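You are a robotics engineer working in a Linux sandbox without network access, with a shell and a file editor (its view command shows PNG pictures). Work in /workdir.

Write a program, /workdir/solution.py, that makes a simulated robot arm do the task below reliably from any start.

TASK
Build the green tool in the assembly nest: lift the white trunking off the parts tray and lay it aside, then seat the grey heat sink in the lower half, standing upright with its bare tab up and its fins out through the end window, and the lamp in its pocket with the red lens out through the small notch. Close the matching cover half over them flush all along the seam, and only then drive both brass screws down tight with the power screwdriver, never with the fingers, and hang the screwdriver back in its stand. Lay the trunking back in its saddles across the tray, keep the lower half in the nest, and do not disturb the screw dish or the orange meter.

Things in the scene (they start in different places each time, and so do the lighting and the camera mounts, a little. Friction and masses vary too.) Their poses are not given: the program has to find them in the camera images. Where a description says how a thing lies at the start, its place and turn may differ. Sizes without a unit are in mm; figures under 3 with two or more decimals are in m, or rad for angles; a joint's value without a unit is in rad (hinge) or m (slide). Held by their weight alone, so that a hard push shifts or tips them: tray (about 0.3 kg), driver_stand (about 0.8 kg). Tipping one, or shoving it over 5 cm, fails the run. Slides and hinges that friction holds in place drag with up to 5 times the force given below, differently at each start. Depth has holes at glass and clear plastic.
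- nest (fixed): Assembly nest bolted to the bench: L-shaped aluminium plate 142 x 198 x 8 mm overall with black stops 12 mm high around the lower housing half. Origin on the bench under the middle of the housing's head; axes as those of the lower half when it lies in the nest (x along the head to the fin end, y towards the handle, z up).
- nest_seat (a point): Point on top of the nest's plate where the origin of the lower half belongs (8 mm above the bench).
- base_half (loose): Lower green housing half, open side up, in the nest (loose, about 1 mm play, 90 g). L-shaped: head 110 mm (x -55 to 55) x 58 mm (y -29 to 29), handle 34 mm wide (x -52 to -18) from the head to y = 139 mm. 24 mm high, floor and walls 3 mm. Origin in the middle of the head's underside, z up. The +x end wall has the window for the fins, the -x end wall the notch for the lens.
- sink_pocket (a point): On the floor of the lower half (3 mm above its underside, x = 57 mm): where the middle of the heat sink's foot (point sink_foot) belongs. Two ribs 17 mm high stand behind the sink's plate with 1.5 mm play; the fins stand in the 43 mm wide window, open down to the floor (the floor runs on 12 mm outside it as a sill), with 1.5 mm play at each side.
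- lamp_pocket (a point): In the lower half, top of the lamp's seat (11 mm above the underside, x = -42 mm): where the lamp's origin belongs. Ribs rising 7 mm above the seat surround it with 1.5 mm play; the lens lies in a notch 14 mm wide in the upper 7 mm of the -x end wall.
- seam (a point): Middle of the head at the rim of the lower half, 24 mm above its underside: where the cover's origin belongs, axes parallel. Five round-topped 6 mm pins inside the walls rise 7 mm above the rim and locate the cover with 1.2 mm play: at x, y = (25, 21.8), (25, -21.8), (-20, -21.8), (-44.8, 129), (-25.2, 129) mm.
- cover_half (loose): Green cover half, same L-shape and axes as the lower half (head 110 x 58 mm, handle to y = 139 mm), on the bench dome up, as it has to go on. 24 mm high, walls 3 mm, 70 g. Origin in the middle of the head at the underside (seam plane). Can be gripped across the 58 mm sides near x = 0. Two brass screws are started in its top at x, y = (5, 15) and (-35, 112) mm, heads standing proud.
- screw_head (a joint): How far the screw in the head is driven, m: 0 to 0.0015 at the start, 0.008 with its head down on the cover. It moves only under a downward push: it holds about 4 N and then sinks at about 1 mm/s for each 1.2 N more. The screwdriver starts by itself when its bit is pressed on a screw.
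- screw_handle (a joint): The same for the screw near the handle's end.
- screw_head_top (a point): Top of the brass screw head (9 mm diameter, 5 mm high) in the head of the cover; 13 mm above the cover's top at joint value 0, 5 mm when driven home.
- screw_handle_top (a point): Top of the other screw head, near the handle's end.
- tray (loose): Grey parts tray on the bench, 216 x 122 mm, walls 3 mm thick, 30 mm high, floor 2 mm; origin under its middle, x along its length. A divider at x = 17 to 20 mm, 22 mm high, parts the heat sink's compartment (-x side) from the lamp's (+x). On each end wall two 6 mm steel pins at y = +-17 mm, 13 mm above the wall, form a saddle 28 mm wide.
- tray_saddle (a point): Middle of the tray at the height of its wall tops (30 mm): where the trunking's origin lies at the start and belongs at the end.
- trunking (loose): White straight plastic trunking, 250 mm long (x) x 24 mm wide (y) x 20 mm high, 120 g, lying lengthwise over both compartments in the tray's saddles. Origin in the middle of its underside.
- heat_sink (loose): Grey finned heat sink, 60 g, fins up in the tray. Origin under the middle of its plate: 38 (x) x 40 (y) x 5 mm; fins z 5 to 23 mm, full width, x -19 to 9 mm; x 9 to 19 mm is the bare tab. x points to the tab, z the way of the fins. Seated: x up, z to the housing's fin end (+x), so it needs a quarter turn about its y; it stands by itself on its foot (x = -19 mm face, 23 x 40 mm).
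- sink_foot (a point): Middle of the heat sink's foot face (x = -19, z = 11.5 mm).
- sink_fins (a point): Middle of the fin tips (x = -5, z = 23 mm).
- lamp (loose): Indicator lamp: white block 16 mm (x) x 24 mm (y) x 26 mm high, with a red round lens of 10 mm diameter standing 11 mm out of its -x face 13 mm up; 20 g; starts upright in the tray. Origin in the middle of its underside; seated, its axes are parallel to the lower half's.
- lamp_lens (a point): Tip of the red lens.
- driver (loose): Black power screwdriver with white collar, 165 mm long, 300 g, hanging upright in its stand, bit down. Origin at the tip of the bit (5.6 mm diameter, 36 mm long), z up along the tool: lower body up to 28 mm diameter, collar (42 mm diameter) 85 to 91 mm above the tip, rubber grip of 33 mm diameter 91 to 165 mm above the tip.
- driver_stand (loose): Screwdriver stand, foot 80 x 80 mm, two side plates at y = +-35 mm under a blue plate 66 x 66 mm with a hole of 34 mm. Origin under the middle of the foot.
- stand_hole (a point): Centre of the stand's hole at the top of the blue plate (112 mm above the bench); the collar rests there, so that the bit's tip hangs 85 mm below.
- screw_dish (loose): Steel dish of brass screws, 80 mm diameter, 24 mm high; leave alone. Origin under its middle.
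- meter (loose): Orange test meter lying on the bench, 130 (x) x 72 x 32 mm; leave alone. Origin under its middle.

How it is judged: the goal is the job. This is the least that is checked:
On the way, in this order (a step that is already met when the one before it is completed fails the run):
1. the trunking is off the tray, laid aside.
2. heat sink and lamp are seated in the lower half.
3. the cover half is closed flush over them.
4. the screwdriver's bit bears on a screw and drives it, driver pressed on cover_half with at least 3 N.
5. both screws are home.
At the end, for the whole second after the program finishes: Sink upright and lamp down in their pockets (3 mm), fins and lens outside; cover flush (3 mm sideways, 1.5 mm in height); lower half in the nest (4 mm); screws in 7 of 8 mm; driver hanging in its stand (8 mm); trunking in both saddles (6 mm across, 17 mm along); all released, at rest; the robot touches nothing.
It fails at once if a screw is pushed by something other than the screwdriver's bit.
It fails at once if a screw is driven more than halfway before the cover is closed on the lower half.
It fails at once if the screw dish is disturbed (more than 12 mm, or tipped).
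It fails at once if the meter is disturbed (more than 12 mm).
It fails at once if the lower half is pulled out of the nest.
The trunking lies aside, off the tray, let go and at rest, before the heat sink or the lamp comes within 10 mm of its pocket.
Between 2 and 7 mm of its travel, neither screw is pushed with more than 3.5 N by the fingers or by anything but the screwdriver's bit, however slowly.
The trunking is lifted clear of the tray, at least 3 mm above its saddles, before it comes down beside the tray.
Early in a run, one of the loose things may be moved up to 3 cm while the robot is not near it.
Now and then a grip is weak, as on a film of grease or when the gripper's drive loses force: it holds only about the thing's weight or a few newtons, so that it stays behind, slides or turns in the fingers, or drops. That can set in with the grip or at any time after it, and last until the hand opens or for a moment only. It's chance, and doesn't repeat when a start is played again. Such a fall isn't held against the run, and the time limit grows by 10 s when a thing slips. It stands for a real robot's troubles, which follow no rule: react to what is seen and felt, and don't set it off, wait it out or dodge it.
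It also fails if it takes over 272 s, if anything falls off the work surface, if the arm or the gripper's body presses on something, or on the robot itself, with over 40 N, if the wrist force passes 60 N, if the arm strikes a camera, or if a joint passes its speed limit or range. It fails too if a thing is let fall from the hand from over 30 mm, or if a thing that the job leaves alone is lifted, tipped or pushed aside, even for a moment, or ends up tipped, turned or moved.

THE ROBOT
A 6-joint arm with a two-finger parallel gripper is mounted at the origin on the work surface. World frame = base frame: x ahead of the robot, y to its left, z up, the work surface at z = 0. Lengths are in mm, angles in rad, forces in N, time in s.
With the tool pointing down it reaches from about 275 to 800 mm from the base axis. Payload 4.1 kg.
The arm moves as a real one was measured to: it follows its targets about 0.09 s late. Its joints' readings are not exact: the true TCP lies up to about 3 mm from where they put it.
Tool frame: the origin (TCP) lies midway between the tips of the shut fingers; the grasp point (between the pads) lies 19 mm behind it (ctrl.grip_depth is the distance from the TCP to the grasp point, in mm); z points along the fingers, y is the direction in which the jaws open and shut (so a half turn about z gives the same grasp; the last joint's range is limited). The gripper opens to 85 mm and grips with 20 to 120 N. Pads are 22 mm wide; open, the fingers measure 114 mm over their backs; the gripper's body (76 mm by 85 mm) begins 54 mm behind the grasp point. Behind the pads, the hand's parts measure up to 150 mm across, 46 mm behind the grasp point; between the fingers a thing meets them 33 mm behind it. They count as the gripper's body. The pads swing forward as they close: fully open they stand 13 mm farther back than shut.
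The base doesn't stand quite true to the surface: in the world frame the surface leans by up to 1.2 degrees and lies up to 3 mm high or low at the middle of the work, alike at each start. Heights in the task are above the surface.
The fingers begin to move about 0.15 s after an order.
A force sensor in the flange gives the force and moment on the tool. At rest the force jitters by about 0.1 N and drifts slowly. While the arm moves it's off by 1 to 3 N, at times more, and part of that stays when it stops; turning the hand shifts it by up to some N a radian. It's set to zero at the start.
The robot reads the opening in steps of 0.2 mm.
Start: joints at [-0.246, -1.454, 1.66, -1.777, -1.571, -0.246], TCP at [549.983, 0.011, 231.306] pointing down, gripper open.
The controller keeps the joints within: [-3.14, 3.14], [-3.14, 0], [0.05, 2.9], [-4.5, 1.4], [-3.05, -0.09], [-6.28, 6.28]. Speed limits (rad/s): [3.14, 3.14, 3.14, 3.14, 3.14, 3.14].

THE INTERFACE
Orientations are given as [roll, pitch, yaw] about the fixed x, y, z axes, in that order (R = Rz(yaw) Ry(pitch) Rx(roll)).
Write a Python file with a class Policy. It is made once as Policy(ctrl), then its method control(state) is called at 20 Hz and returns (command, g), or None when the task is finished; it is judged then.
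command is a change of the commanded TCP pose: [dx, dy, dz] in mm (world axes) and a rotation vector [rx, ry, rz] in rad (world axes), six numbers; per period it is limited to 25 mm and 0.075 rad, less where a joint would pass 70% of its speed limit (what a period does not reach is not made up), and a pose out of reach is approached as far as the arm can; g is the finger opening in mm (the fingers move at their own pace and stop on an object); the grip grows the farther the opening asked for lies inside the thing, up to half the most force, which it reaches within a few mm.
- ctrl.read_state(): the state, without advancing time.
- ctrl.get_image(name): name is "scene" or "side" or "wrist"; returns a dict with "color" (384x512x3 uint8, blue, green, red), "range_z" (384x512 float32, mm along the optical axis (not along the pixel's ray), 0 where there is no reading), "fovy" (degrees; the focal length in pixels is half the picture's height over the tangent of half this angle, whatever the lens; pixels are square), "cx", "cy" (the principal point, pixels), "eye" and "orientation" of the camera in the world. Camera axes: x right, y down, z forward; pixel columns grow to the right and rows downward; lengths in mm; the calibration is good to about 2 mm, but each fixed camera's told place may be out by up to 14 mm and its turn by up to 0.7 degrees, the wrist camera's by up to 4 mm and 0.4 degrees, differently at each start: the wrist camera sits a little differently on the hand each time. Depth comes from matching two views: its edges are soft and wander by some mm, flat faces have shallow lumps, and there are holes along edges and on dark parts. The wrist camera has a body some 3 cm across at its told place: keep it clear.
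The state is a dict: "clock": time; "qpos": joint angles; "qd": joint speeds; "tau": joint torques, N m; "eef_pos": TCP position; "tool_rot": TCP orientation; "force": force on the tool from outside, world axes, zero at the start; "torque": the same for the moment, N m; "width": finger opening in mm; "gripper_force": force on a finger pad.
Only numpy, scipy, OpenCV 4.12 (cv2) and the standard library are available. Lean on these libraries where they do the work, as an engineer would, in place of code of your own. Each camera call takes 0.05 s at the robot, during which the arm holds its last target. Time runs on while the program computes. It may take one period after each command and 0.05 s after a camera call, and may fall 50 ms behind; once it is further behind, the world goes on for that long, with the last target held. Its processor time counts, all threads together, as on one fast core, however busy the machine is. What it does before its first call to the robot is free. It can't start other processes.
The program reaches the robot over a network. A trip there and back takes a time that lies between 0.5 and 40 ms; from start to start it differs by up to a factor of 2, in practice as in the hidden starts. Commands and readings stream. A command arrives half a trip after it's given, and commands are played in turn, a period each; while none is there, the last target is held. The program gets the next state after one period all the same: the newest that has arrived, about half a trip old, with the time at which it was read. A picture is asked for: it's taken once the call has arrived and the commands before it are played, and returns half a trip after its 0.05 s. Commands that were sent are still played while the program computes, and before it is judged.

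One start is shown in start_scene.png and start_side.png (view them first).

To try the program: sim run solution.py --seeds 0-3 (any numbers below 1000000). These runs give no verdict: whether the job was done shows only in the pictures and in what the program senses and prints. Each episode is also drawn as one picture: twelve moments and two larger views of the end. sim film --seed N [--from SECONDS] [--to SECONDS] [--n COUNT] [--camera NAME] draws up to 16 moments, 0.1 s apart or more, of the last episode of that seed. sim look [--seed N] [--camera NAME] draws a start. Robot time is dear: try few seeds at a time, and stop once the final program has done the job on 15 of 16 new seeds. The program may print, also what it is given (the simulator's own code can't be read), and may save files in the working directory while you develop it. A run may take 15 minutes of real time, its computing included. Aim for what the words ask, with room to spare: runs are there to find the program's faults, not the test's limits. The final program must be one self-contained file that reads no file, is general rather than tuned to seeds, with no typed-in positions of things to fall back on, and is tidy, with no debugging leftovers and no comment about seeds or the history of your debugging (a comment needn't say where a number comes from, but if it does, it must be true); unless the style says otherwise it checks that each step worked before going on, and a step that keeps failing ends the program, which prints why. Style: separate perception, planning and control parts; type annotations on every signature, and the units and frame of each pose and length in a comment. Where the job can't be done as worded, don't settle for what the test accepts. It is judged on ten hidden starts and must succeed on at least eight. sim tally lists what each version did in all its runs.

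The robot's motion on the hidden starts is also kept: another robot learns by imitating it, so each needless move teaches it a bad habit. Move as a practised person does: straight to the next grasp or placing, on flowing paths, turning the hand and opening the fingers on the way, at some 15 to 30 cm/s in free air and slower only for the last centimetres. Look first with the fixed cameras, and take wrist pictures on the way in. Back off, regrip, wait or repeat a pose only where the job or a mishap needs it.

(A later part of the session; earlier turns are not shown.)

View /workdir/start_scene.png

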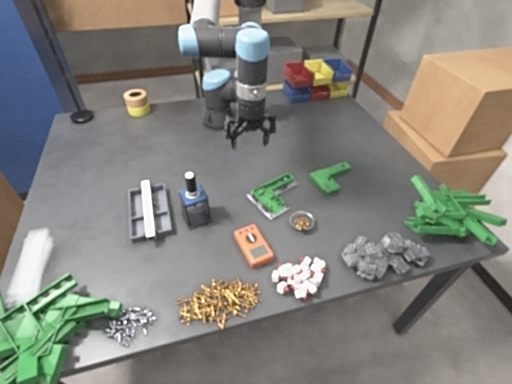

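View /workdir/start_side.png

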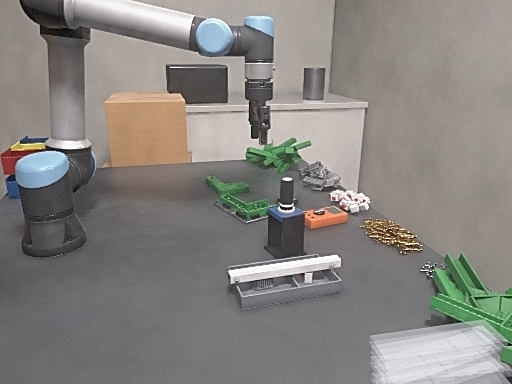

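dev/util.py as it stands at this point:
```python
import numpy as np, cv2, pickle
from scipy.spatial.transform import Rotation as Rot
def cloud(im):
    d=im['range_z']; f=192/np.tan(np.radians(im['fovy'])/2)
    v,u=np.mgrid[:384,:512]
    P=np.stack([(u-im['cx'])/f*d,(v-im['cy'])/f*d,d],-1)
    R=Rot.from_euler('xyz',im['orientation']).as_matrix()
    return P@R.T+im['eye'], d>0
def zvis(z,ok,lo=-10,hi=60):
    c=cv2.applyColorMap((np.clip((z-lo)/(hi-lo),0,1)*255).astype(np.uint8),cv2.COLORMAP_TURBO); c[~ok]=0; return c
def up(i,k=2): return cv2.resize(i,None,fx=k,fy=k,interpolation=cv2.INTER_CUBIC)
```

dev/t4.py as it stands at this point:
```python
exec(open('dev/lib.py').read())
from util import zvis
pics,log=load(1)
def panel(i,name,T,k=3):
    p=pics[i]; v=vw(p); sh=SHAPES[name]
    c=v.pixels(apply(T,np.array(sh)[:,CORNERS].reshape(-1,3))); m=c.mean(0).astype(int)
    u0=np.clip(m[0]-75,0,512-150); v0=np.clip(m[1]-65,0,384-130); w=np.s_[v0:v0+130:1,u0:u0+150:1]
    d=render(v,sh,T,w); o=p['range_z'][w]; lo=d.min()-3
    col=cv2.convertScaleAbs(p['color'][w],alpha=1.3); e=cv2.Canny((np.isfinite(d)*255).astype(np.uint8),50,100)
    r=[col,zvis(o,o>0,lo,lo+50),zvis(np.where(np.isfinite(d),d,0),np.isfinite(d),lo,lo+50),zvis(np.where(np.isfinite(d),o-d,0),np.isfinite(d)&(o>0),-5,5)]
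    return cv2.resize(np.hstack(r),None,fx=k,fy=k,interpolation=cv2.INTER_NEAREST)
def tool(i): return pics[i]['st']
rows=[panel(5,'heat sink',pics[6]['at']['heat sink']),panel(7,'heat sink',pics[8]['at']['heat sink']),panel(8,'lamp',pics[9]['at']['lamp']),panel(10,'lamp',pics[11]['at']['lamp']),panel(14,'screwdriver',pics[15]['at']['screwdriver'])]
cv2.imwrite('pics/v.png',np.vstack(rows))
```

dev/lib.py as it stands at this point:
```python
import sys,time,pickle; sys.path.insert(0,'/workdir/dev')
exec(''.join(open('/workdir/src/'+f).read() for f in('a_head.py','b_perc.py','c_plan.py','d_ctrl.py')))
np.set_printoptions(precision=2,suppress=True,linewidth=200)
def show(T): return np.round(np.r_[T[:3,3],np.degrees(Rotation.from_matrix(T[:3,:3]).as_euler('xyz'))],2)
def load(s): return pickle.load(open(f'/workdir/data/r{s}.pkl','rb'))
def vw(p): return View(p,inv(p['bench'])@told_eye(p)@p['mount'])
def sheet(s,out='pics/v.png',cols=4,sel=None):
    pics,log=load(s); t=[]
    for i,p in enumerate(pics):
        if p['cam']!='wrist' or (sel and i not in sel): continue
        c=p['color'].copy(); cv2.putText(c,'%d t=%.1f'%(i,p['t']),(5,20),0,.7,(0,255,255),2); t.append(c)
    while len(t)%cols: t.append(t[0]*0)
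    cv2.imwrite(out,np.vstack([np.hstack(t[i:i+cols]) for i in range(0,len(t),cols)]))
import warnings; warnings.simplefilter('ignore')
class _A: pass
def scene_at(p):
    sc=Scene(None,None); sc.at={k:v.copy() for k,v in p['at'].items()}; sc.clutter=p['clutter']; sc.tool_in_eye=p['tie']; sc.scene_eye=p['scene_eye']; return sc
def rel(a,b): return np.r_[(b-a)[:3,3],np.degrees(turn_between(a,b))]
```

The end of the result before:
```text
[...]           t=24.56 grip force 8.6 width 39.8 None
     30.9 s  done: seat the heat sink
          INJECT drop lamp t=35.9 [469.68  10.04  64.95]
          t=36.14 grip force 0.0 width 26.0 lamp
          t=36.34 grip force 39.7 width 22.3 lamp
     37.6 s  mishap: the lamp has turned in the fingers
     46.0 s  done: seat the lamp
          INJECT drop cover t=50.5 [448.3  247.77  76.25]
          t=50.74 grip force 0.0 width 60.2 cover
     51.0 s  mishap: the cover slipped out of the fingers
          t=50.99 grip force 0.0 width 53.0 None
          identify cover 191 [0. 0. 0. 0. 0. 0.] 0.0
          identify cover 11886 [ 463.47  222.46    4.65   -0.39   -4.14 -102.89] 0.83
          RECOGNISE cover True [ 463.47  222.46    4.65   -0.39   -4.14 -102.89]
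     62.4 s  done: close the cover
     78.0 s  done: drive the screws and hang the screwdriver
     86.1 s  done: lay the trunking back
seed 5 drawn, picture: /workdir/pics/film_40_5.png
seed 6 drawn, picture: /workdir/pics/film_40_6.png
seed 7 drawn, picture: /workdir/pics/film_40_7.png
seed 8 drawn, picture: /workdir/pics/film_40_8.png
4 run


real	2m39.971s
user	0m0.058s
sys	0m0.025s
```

```bash
cd /workdir; python3 - <<'E'
exec(open('dev/lib.py').read())
t=[]
for s,a,b in((5,14,21),(7,14,23),(8,50,53)):
    for i,p in enumerate(load(s)[0]):
        if a<p['t']<b:
            c=p['color'].copy(); cv2.putText(c,'s%d #%d t=%.1f'%(s,i,p['t']),(5,20),0,.7,(0,255,255),2); t.append(c)
t=t[:12]
while len(t)%4: t.append(t[0]*0)
cv2.imwrite('pics/v.png',np.vstack([np.hstack(t[i:i+4]) for i in range(0,len(t),4)]))
pics,log=load(7)
for l in log:
    st=l['st']
    if 5.3<=st['clock']<=6.1: print('%.2f'%st['clock'],st['eef_pos'],'cmdz %.1f'%(pics[-1]['bench']@l['sent'])[2,3],st['force'],'%.2f %.1f'%(st['width'],st['gripper_force']),l['out'] and l['out'][1])
E
sim film --seed 6 --from 24 --to 76 --n 16 --camera wrist
```

View /workdir/pics/v.png

```text
5.33 [445.21 494.66  60.53] cmdz 53.6 [-0.42 -0.32 -0.63] 22.44 58.8 19
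5.38 [445.25 496.76  58.1 ] cmdz 50.5 [ 0.12  0.27 -1.02] 22.44 58.8 19
5.43 [445.19 497.82  55.19] cmdz 46.9 [ 0.42  0.52 -1.08] 22.44 58.8 19
5.48 [445.16 498.18  52.08] cmdz 42.9 [-0.02  0.28 -1.53] 22.44 58.8 19
5.53 [445.17 498.27  48.73] cmdz 38.6 [-0.37  0.49 -0.06] 22.44 58.8 19
5.58 [445.15 498.35  45.02] cmdz 34.3 [-0.4   0.06 -0.01] 26.18 0.0 19
5.63 [445.17 498.44  41.02] cmdz 30.4 [ 0.22 -0.48 -0.13] 26.52 0.0 19
5.68 [445.14 498.46  36.84] cmdz 26.9 [ 0.71 -0.52  0.07] 26.52 0.0 19
5.73 [445.05 498.51  32.73] cmdz 23.8 [0.02 0.02 1.04] 26.52 0.0 19
5.78 [444.98 498.51  28.93] cmdz 21.3 [-0.25  0.02  0.59] 20.57 0.0 19
5.83 [445.66 499.61  27.53] cmdz 27.9 [-12.79  -6.72  50.31] 19.04 25.3 19
5.88 [446.38 500.41  27.43] cmdz 27.8 [-11.55  -7.04  53.23] 19.04 26.8 19
5.93 [446.35 500.35  28.43] cmdz 29.2 [-1.11 -0.43  8.36] 19.04 3.9 19
5.98 [446.42 500.42  28.64] cmdz 32.8 [-1.01 -1.02  3.46] 19.04 1.7 19
6.03 [446.35 500.35  29.13] cmdz 38.8 [-0.21 -0.49 -0.53] 19.04 0.0 19
6.08 [446.25 500.26  31.26] cmdz 46.9 [-0.14 -0.39 -1.56] 19.04 0.0 19
picture: /workdir/pics/part_0_6.png
```

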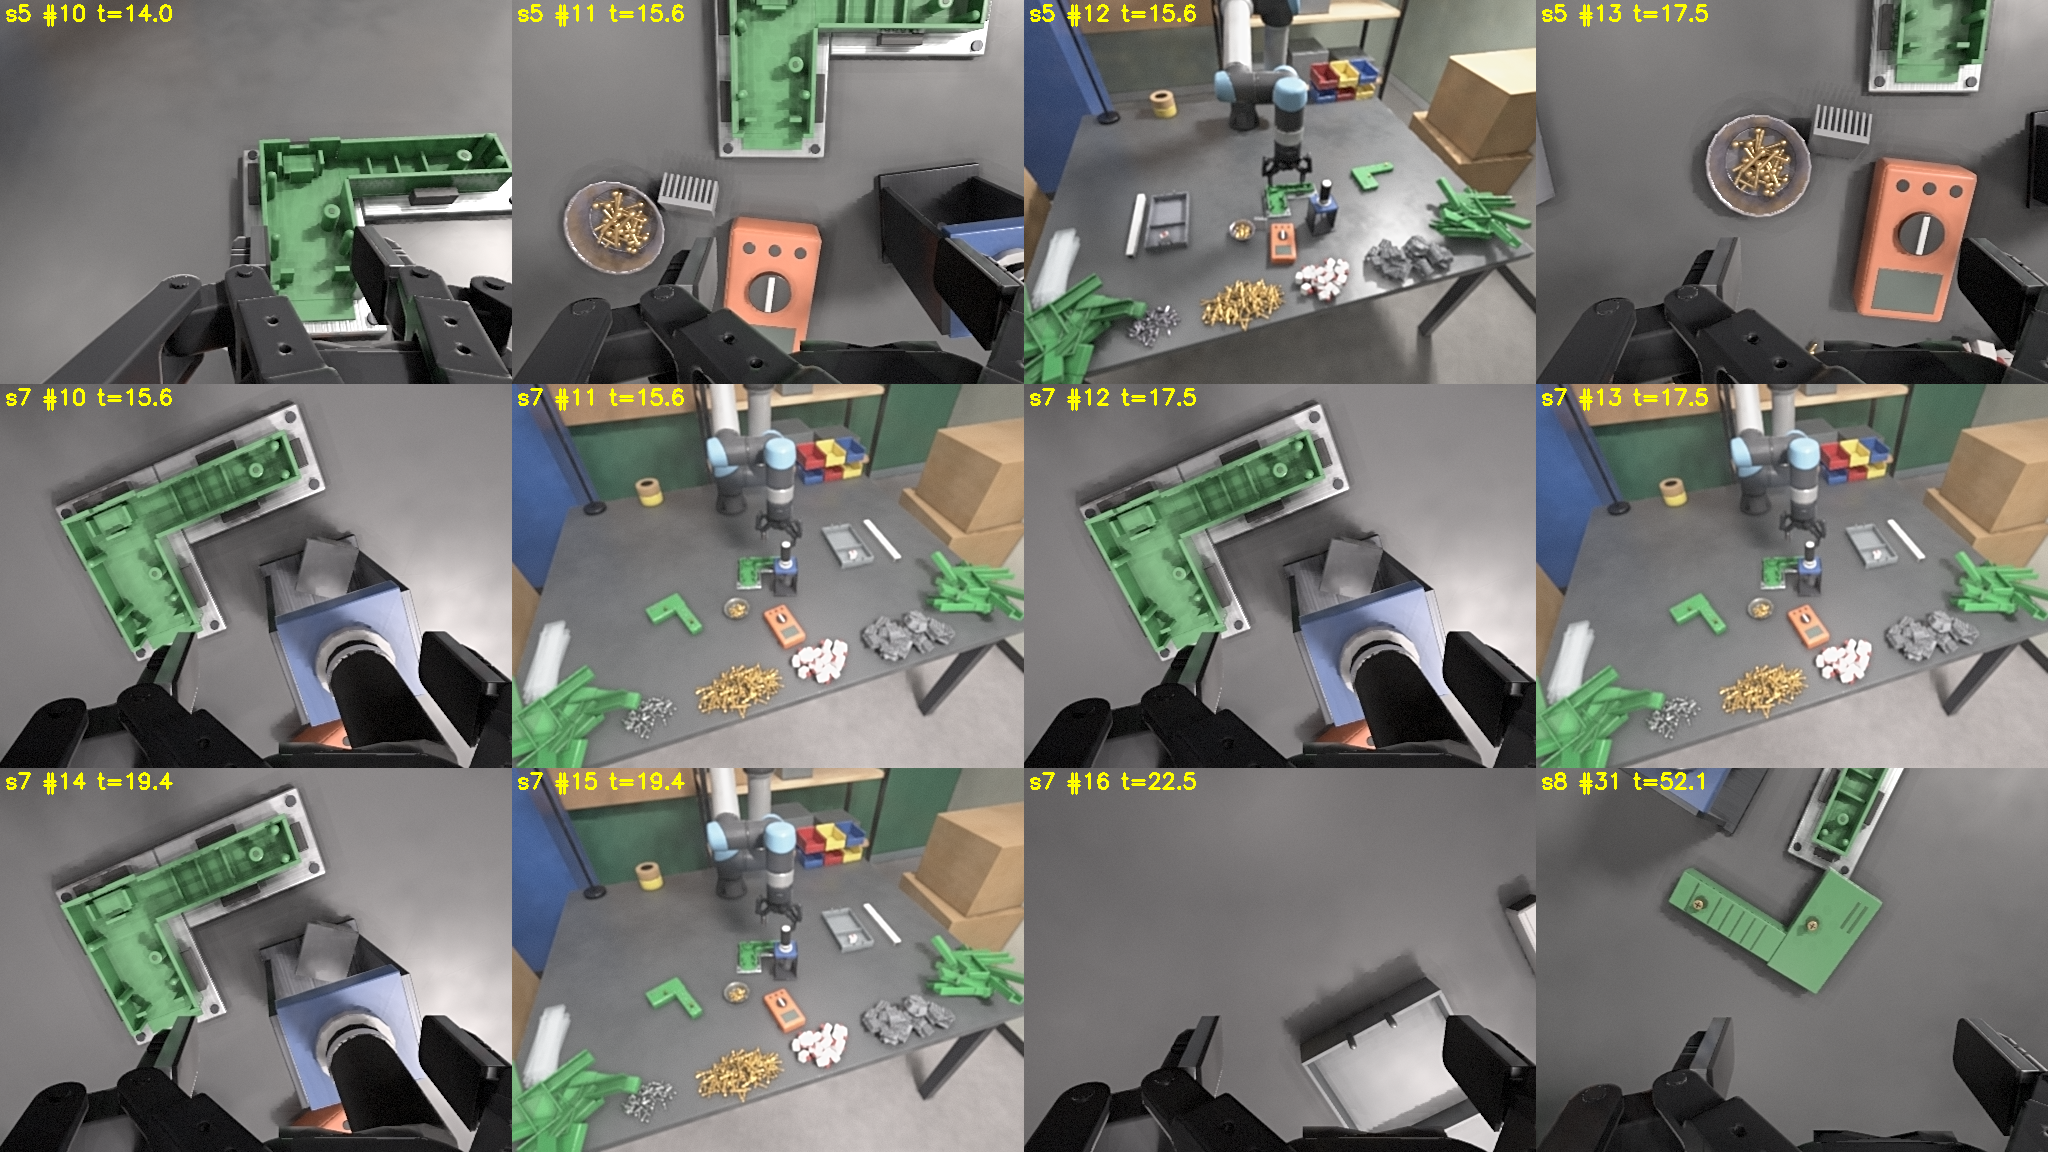

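View /workdir/pics/part_0_6.png

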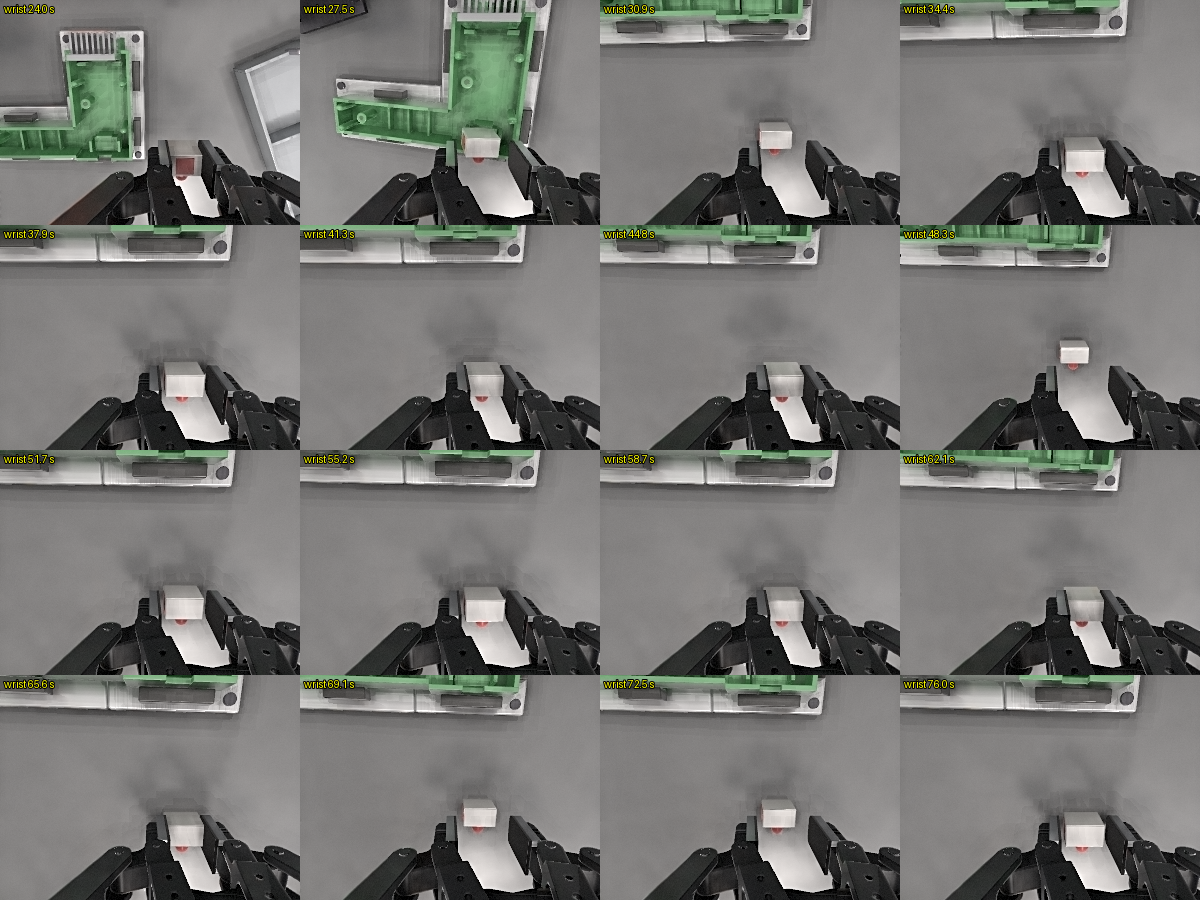

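```bash
cd /workdir; python3 - <<'E'
exec(open('dev/lib.py').read())
rows=[]
def faces(v,T):
    out=[]
    for c,u,h in(((0,0,20),(0,1,0),12),((0,12,10),(0,0,1),10),((0,-12,10),(0,0,1),10),((0,0,0),(0,1,0),12)):
        x,t=np.meshgrid(np.arange(-130,130,.7),np.arange(-14,14,.2)); P=np.array(c)+x[...,None]*[1,0,0]+t[...,None]*np.array(u)
        px=v.pixels(apply(T,P)).astype(np.float32); out.append(cv2.remap(v.colour,px,None,cv2.INTER_LINEAR))
    return np.hstack(out)
for s in (5,7,8,11,0):
    pics,log=load(s)
    for i,p in enumerate(pics[:-1]):
        if p['cam']=='wrist' and (i==3 or (s in(5,7,8) and 6<p['t']<7.3 and not p['load'] and p['at']['trunking'][2,3]<25) or(s in (8,) and 79<p['t']<81)):
            v=vw(p); T=refine(v,SHAPES['trunking'],pics[i+1]['at']['trunking']).pose; r=faces(v,T); cv2.putText(r,'s%d #%d %s'%(s,i,show(T)[3:].round()),(5,14),0,.5,(0,0,255)); rows.append(r)
cv2.imwrite('pics/v.png',np.vstack(rows))
E
```

View /workdir/pics/v.png

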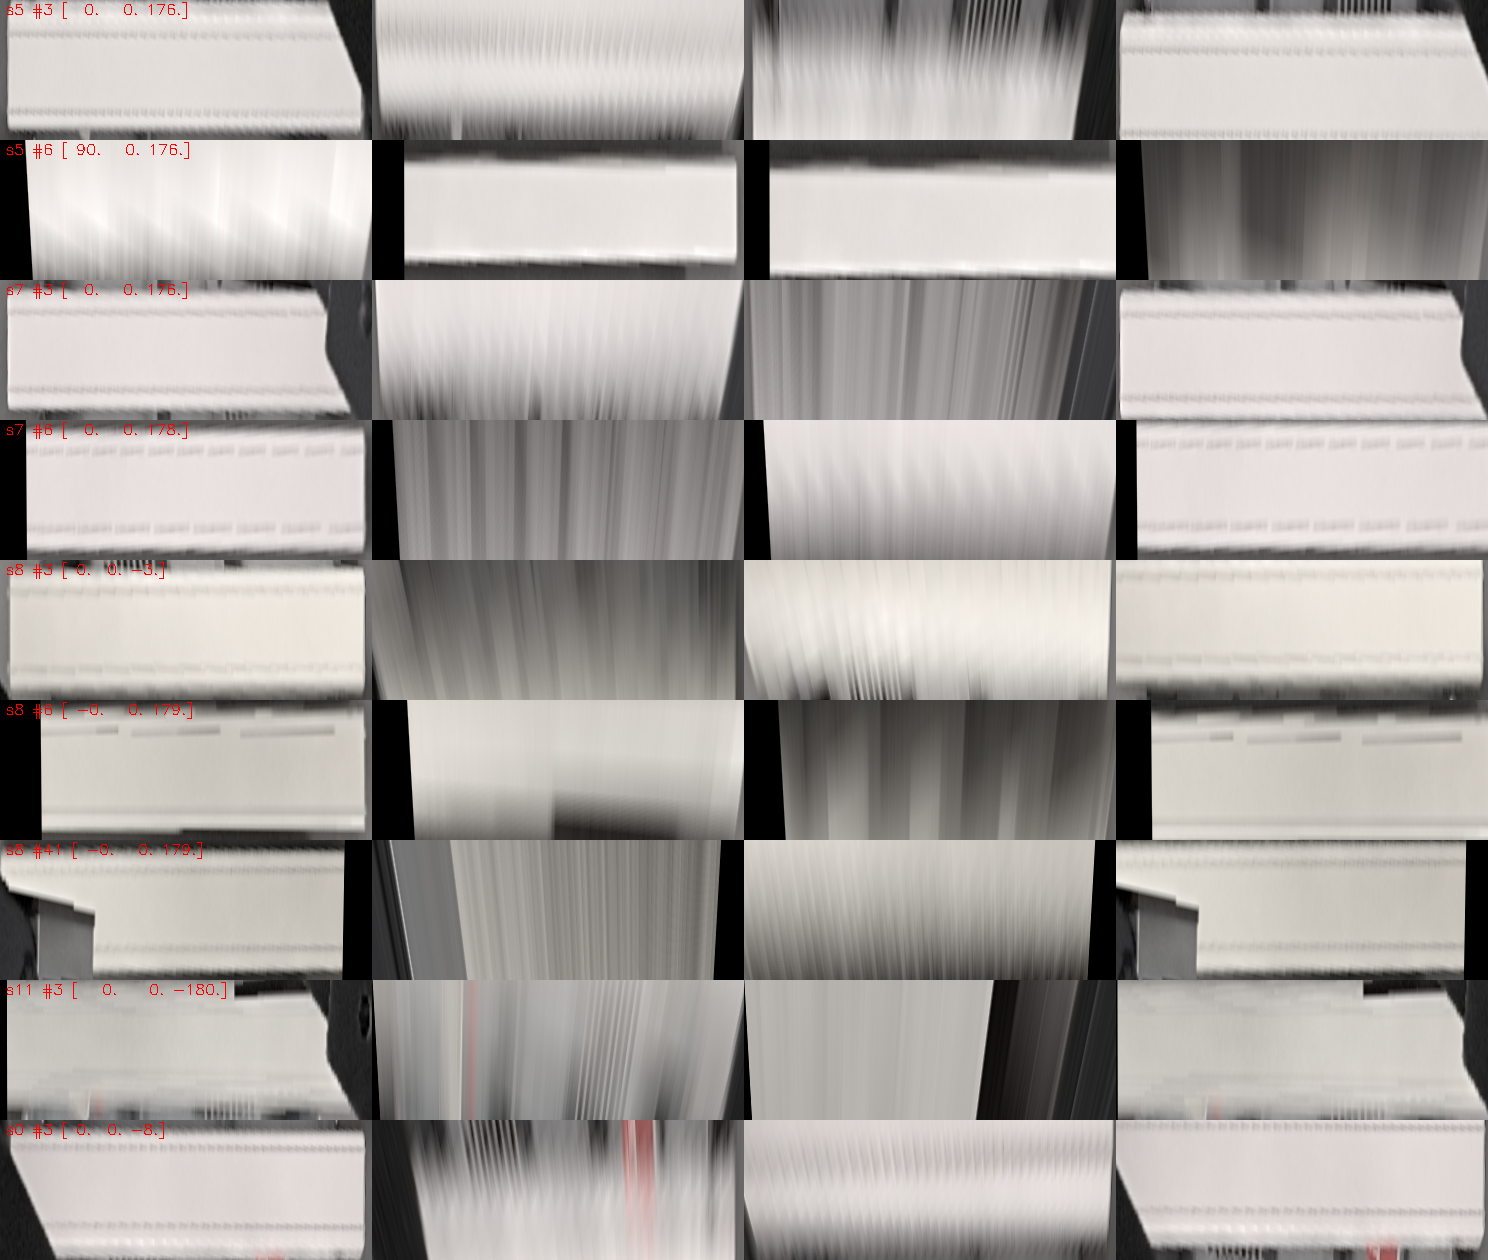

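```bash
cd /workdir; python3 - <<'E'
exec(open('dev/lib.py').read())
from util import zvis
P=[]
for s in (0,3,4,11):
    pics,log=load(s)
    for i,p in enumerate(pics[:-1]):
        if p['cam']=='wrist' and 3<=i and p['t']<24:
            v=vw(p); f=refine(v,SHAPES['lower half'],p['at']['lower half'],floor=0)
            if f.good and f.match>.85: P.append(apply(inv(f.pose),v.points()[0]))
P=np.concatenate(P); P=P[(abs(P[:,2]-12)<.7)]
H=np.histogram2d(P[:,0],P[:,1],bins=(np.arange(-80,80,.5),np.arange(-50,160,.5)))[0]; img=cv2.resize(np.clip(H*25,0,255).astype(np.uint8),None,fx=2.5,fy=2.5); img=cv2.cvtColor(img,cv2.COLOR_GRAY2BGR)
for t in range(-80,170,10):
    cv2.line(img,(int((t+50)*5),0),(int((t+50)*5),800),(0,90,0)); cv2.line(img,(0,int((t+80)*5)),(1050,int((t+80)*5)),(0,90,0)); cv2.putText(img,str(t),(int((t+50)*5),10),0,.4,(0,255,255)); cv2.putText(img,str(t),(0,int((t+80)*5)),0,.4,(0,255,255))
cv2.imwrite('pics/v.png',img)
E
```

View /workdir/pics/v.png

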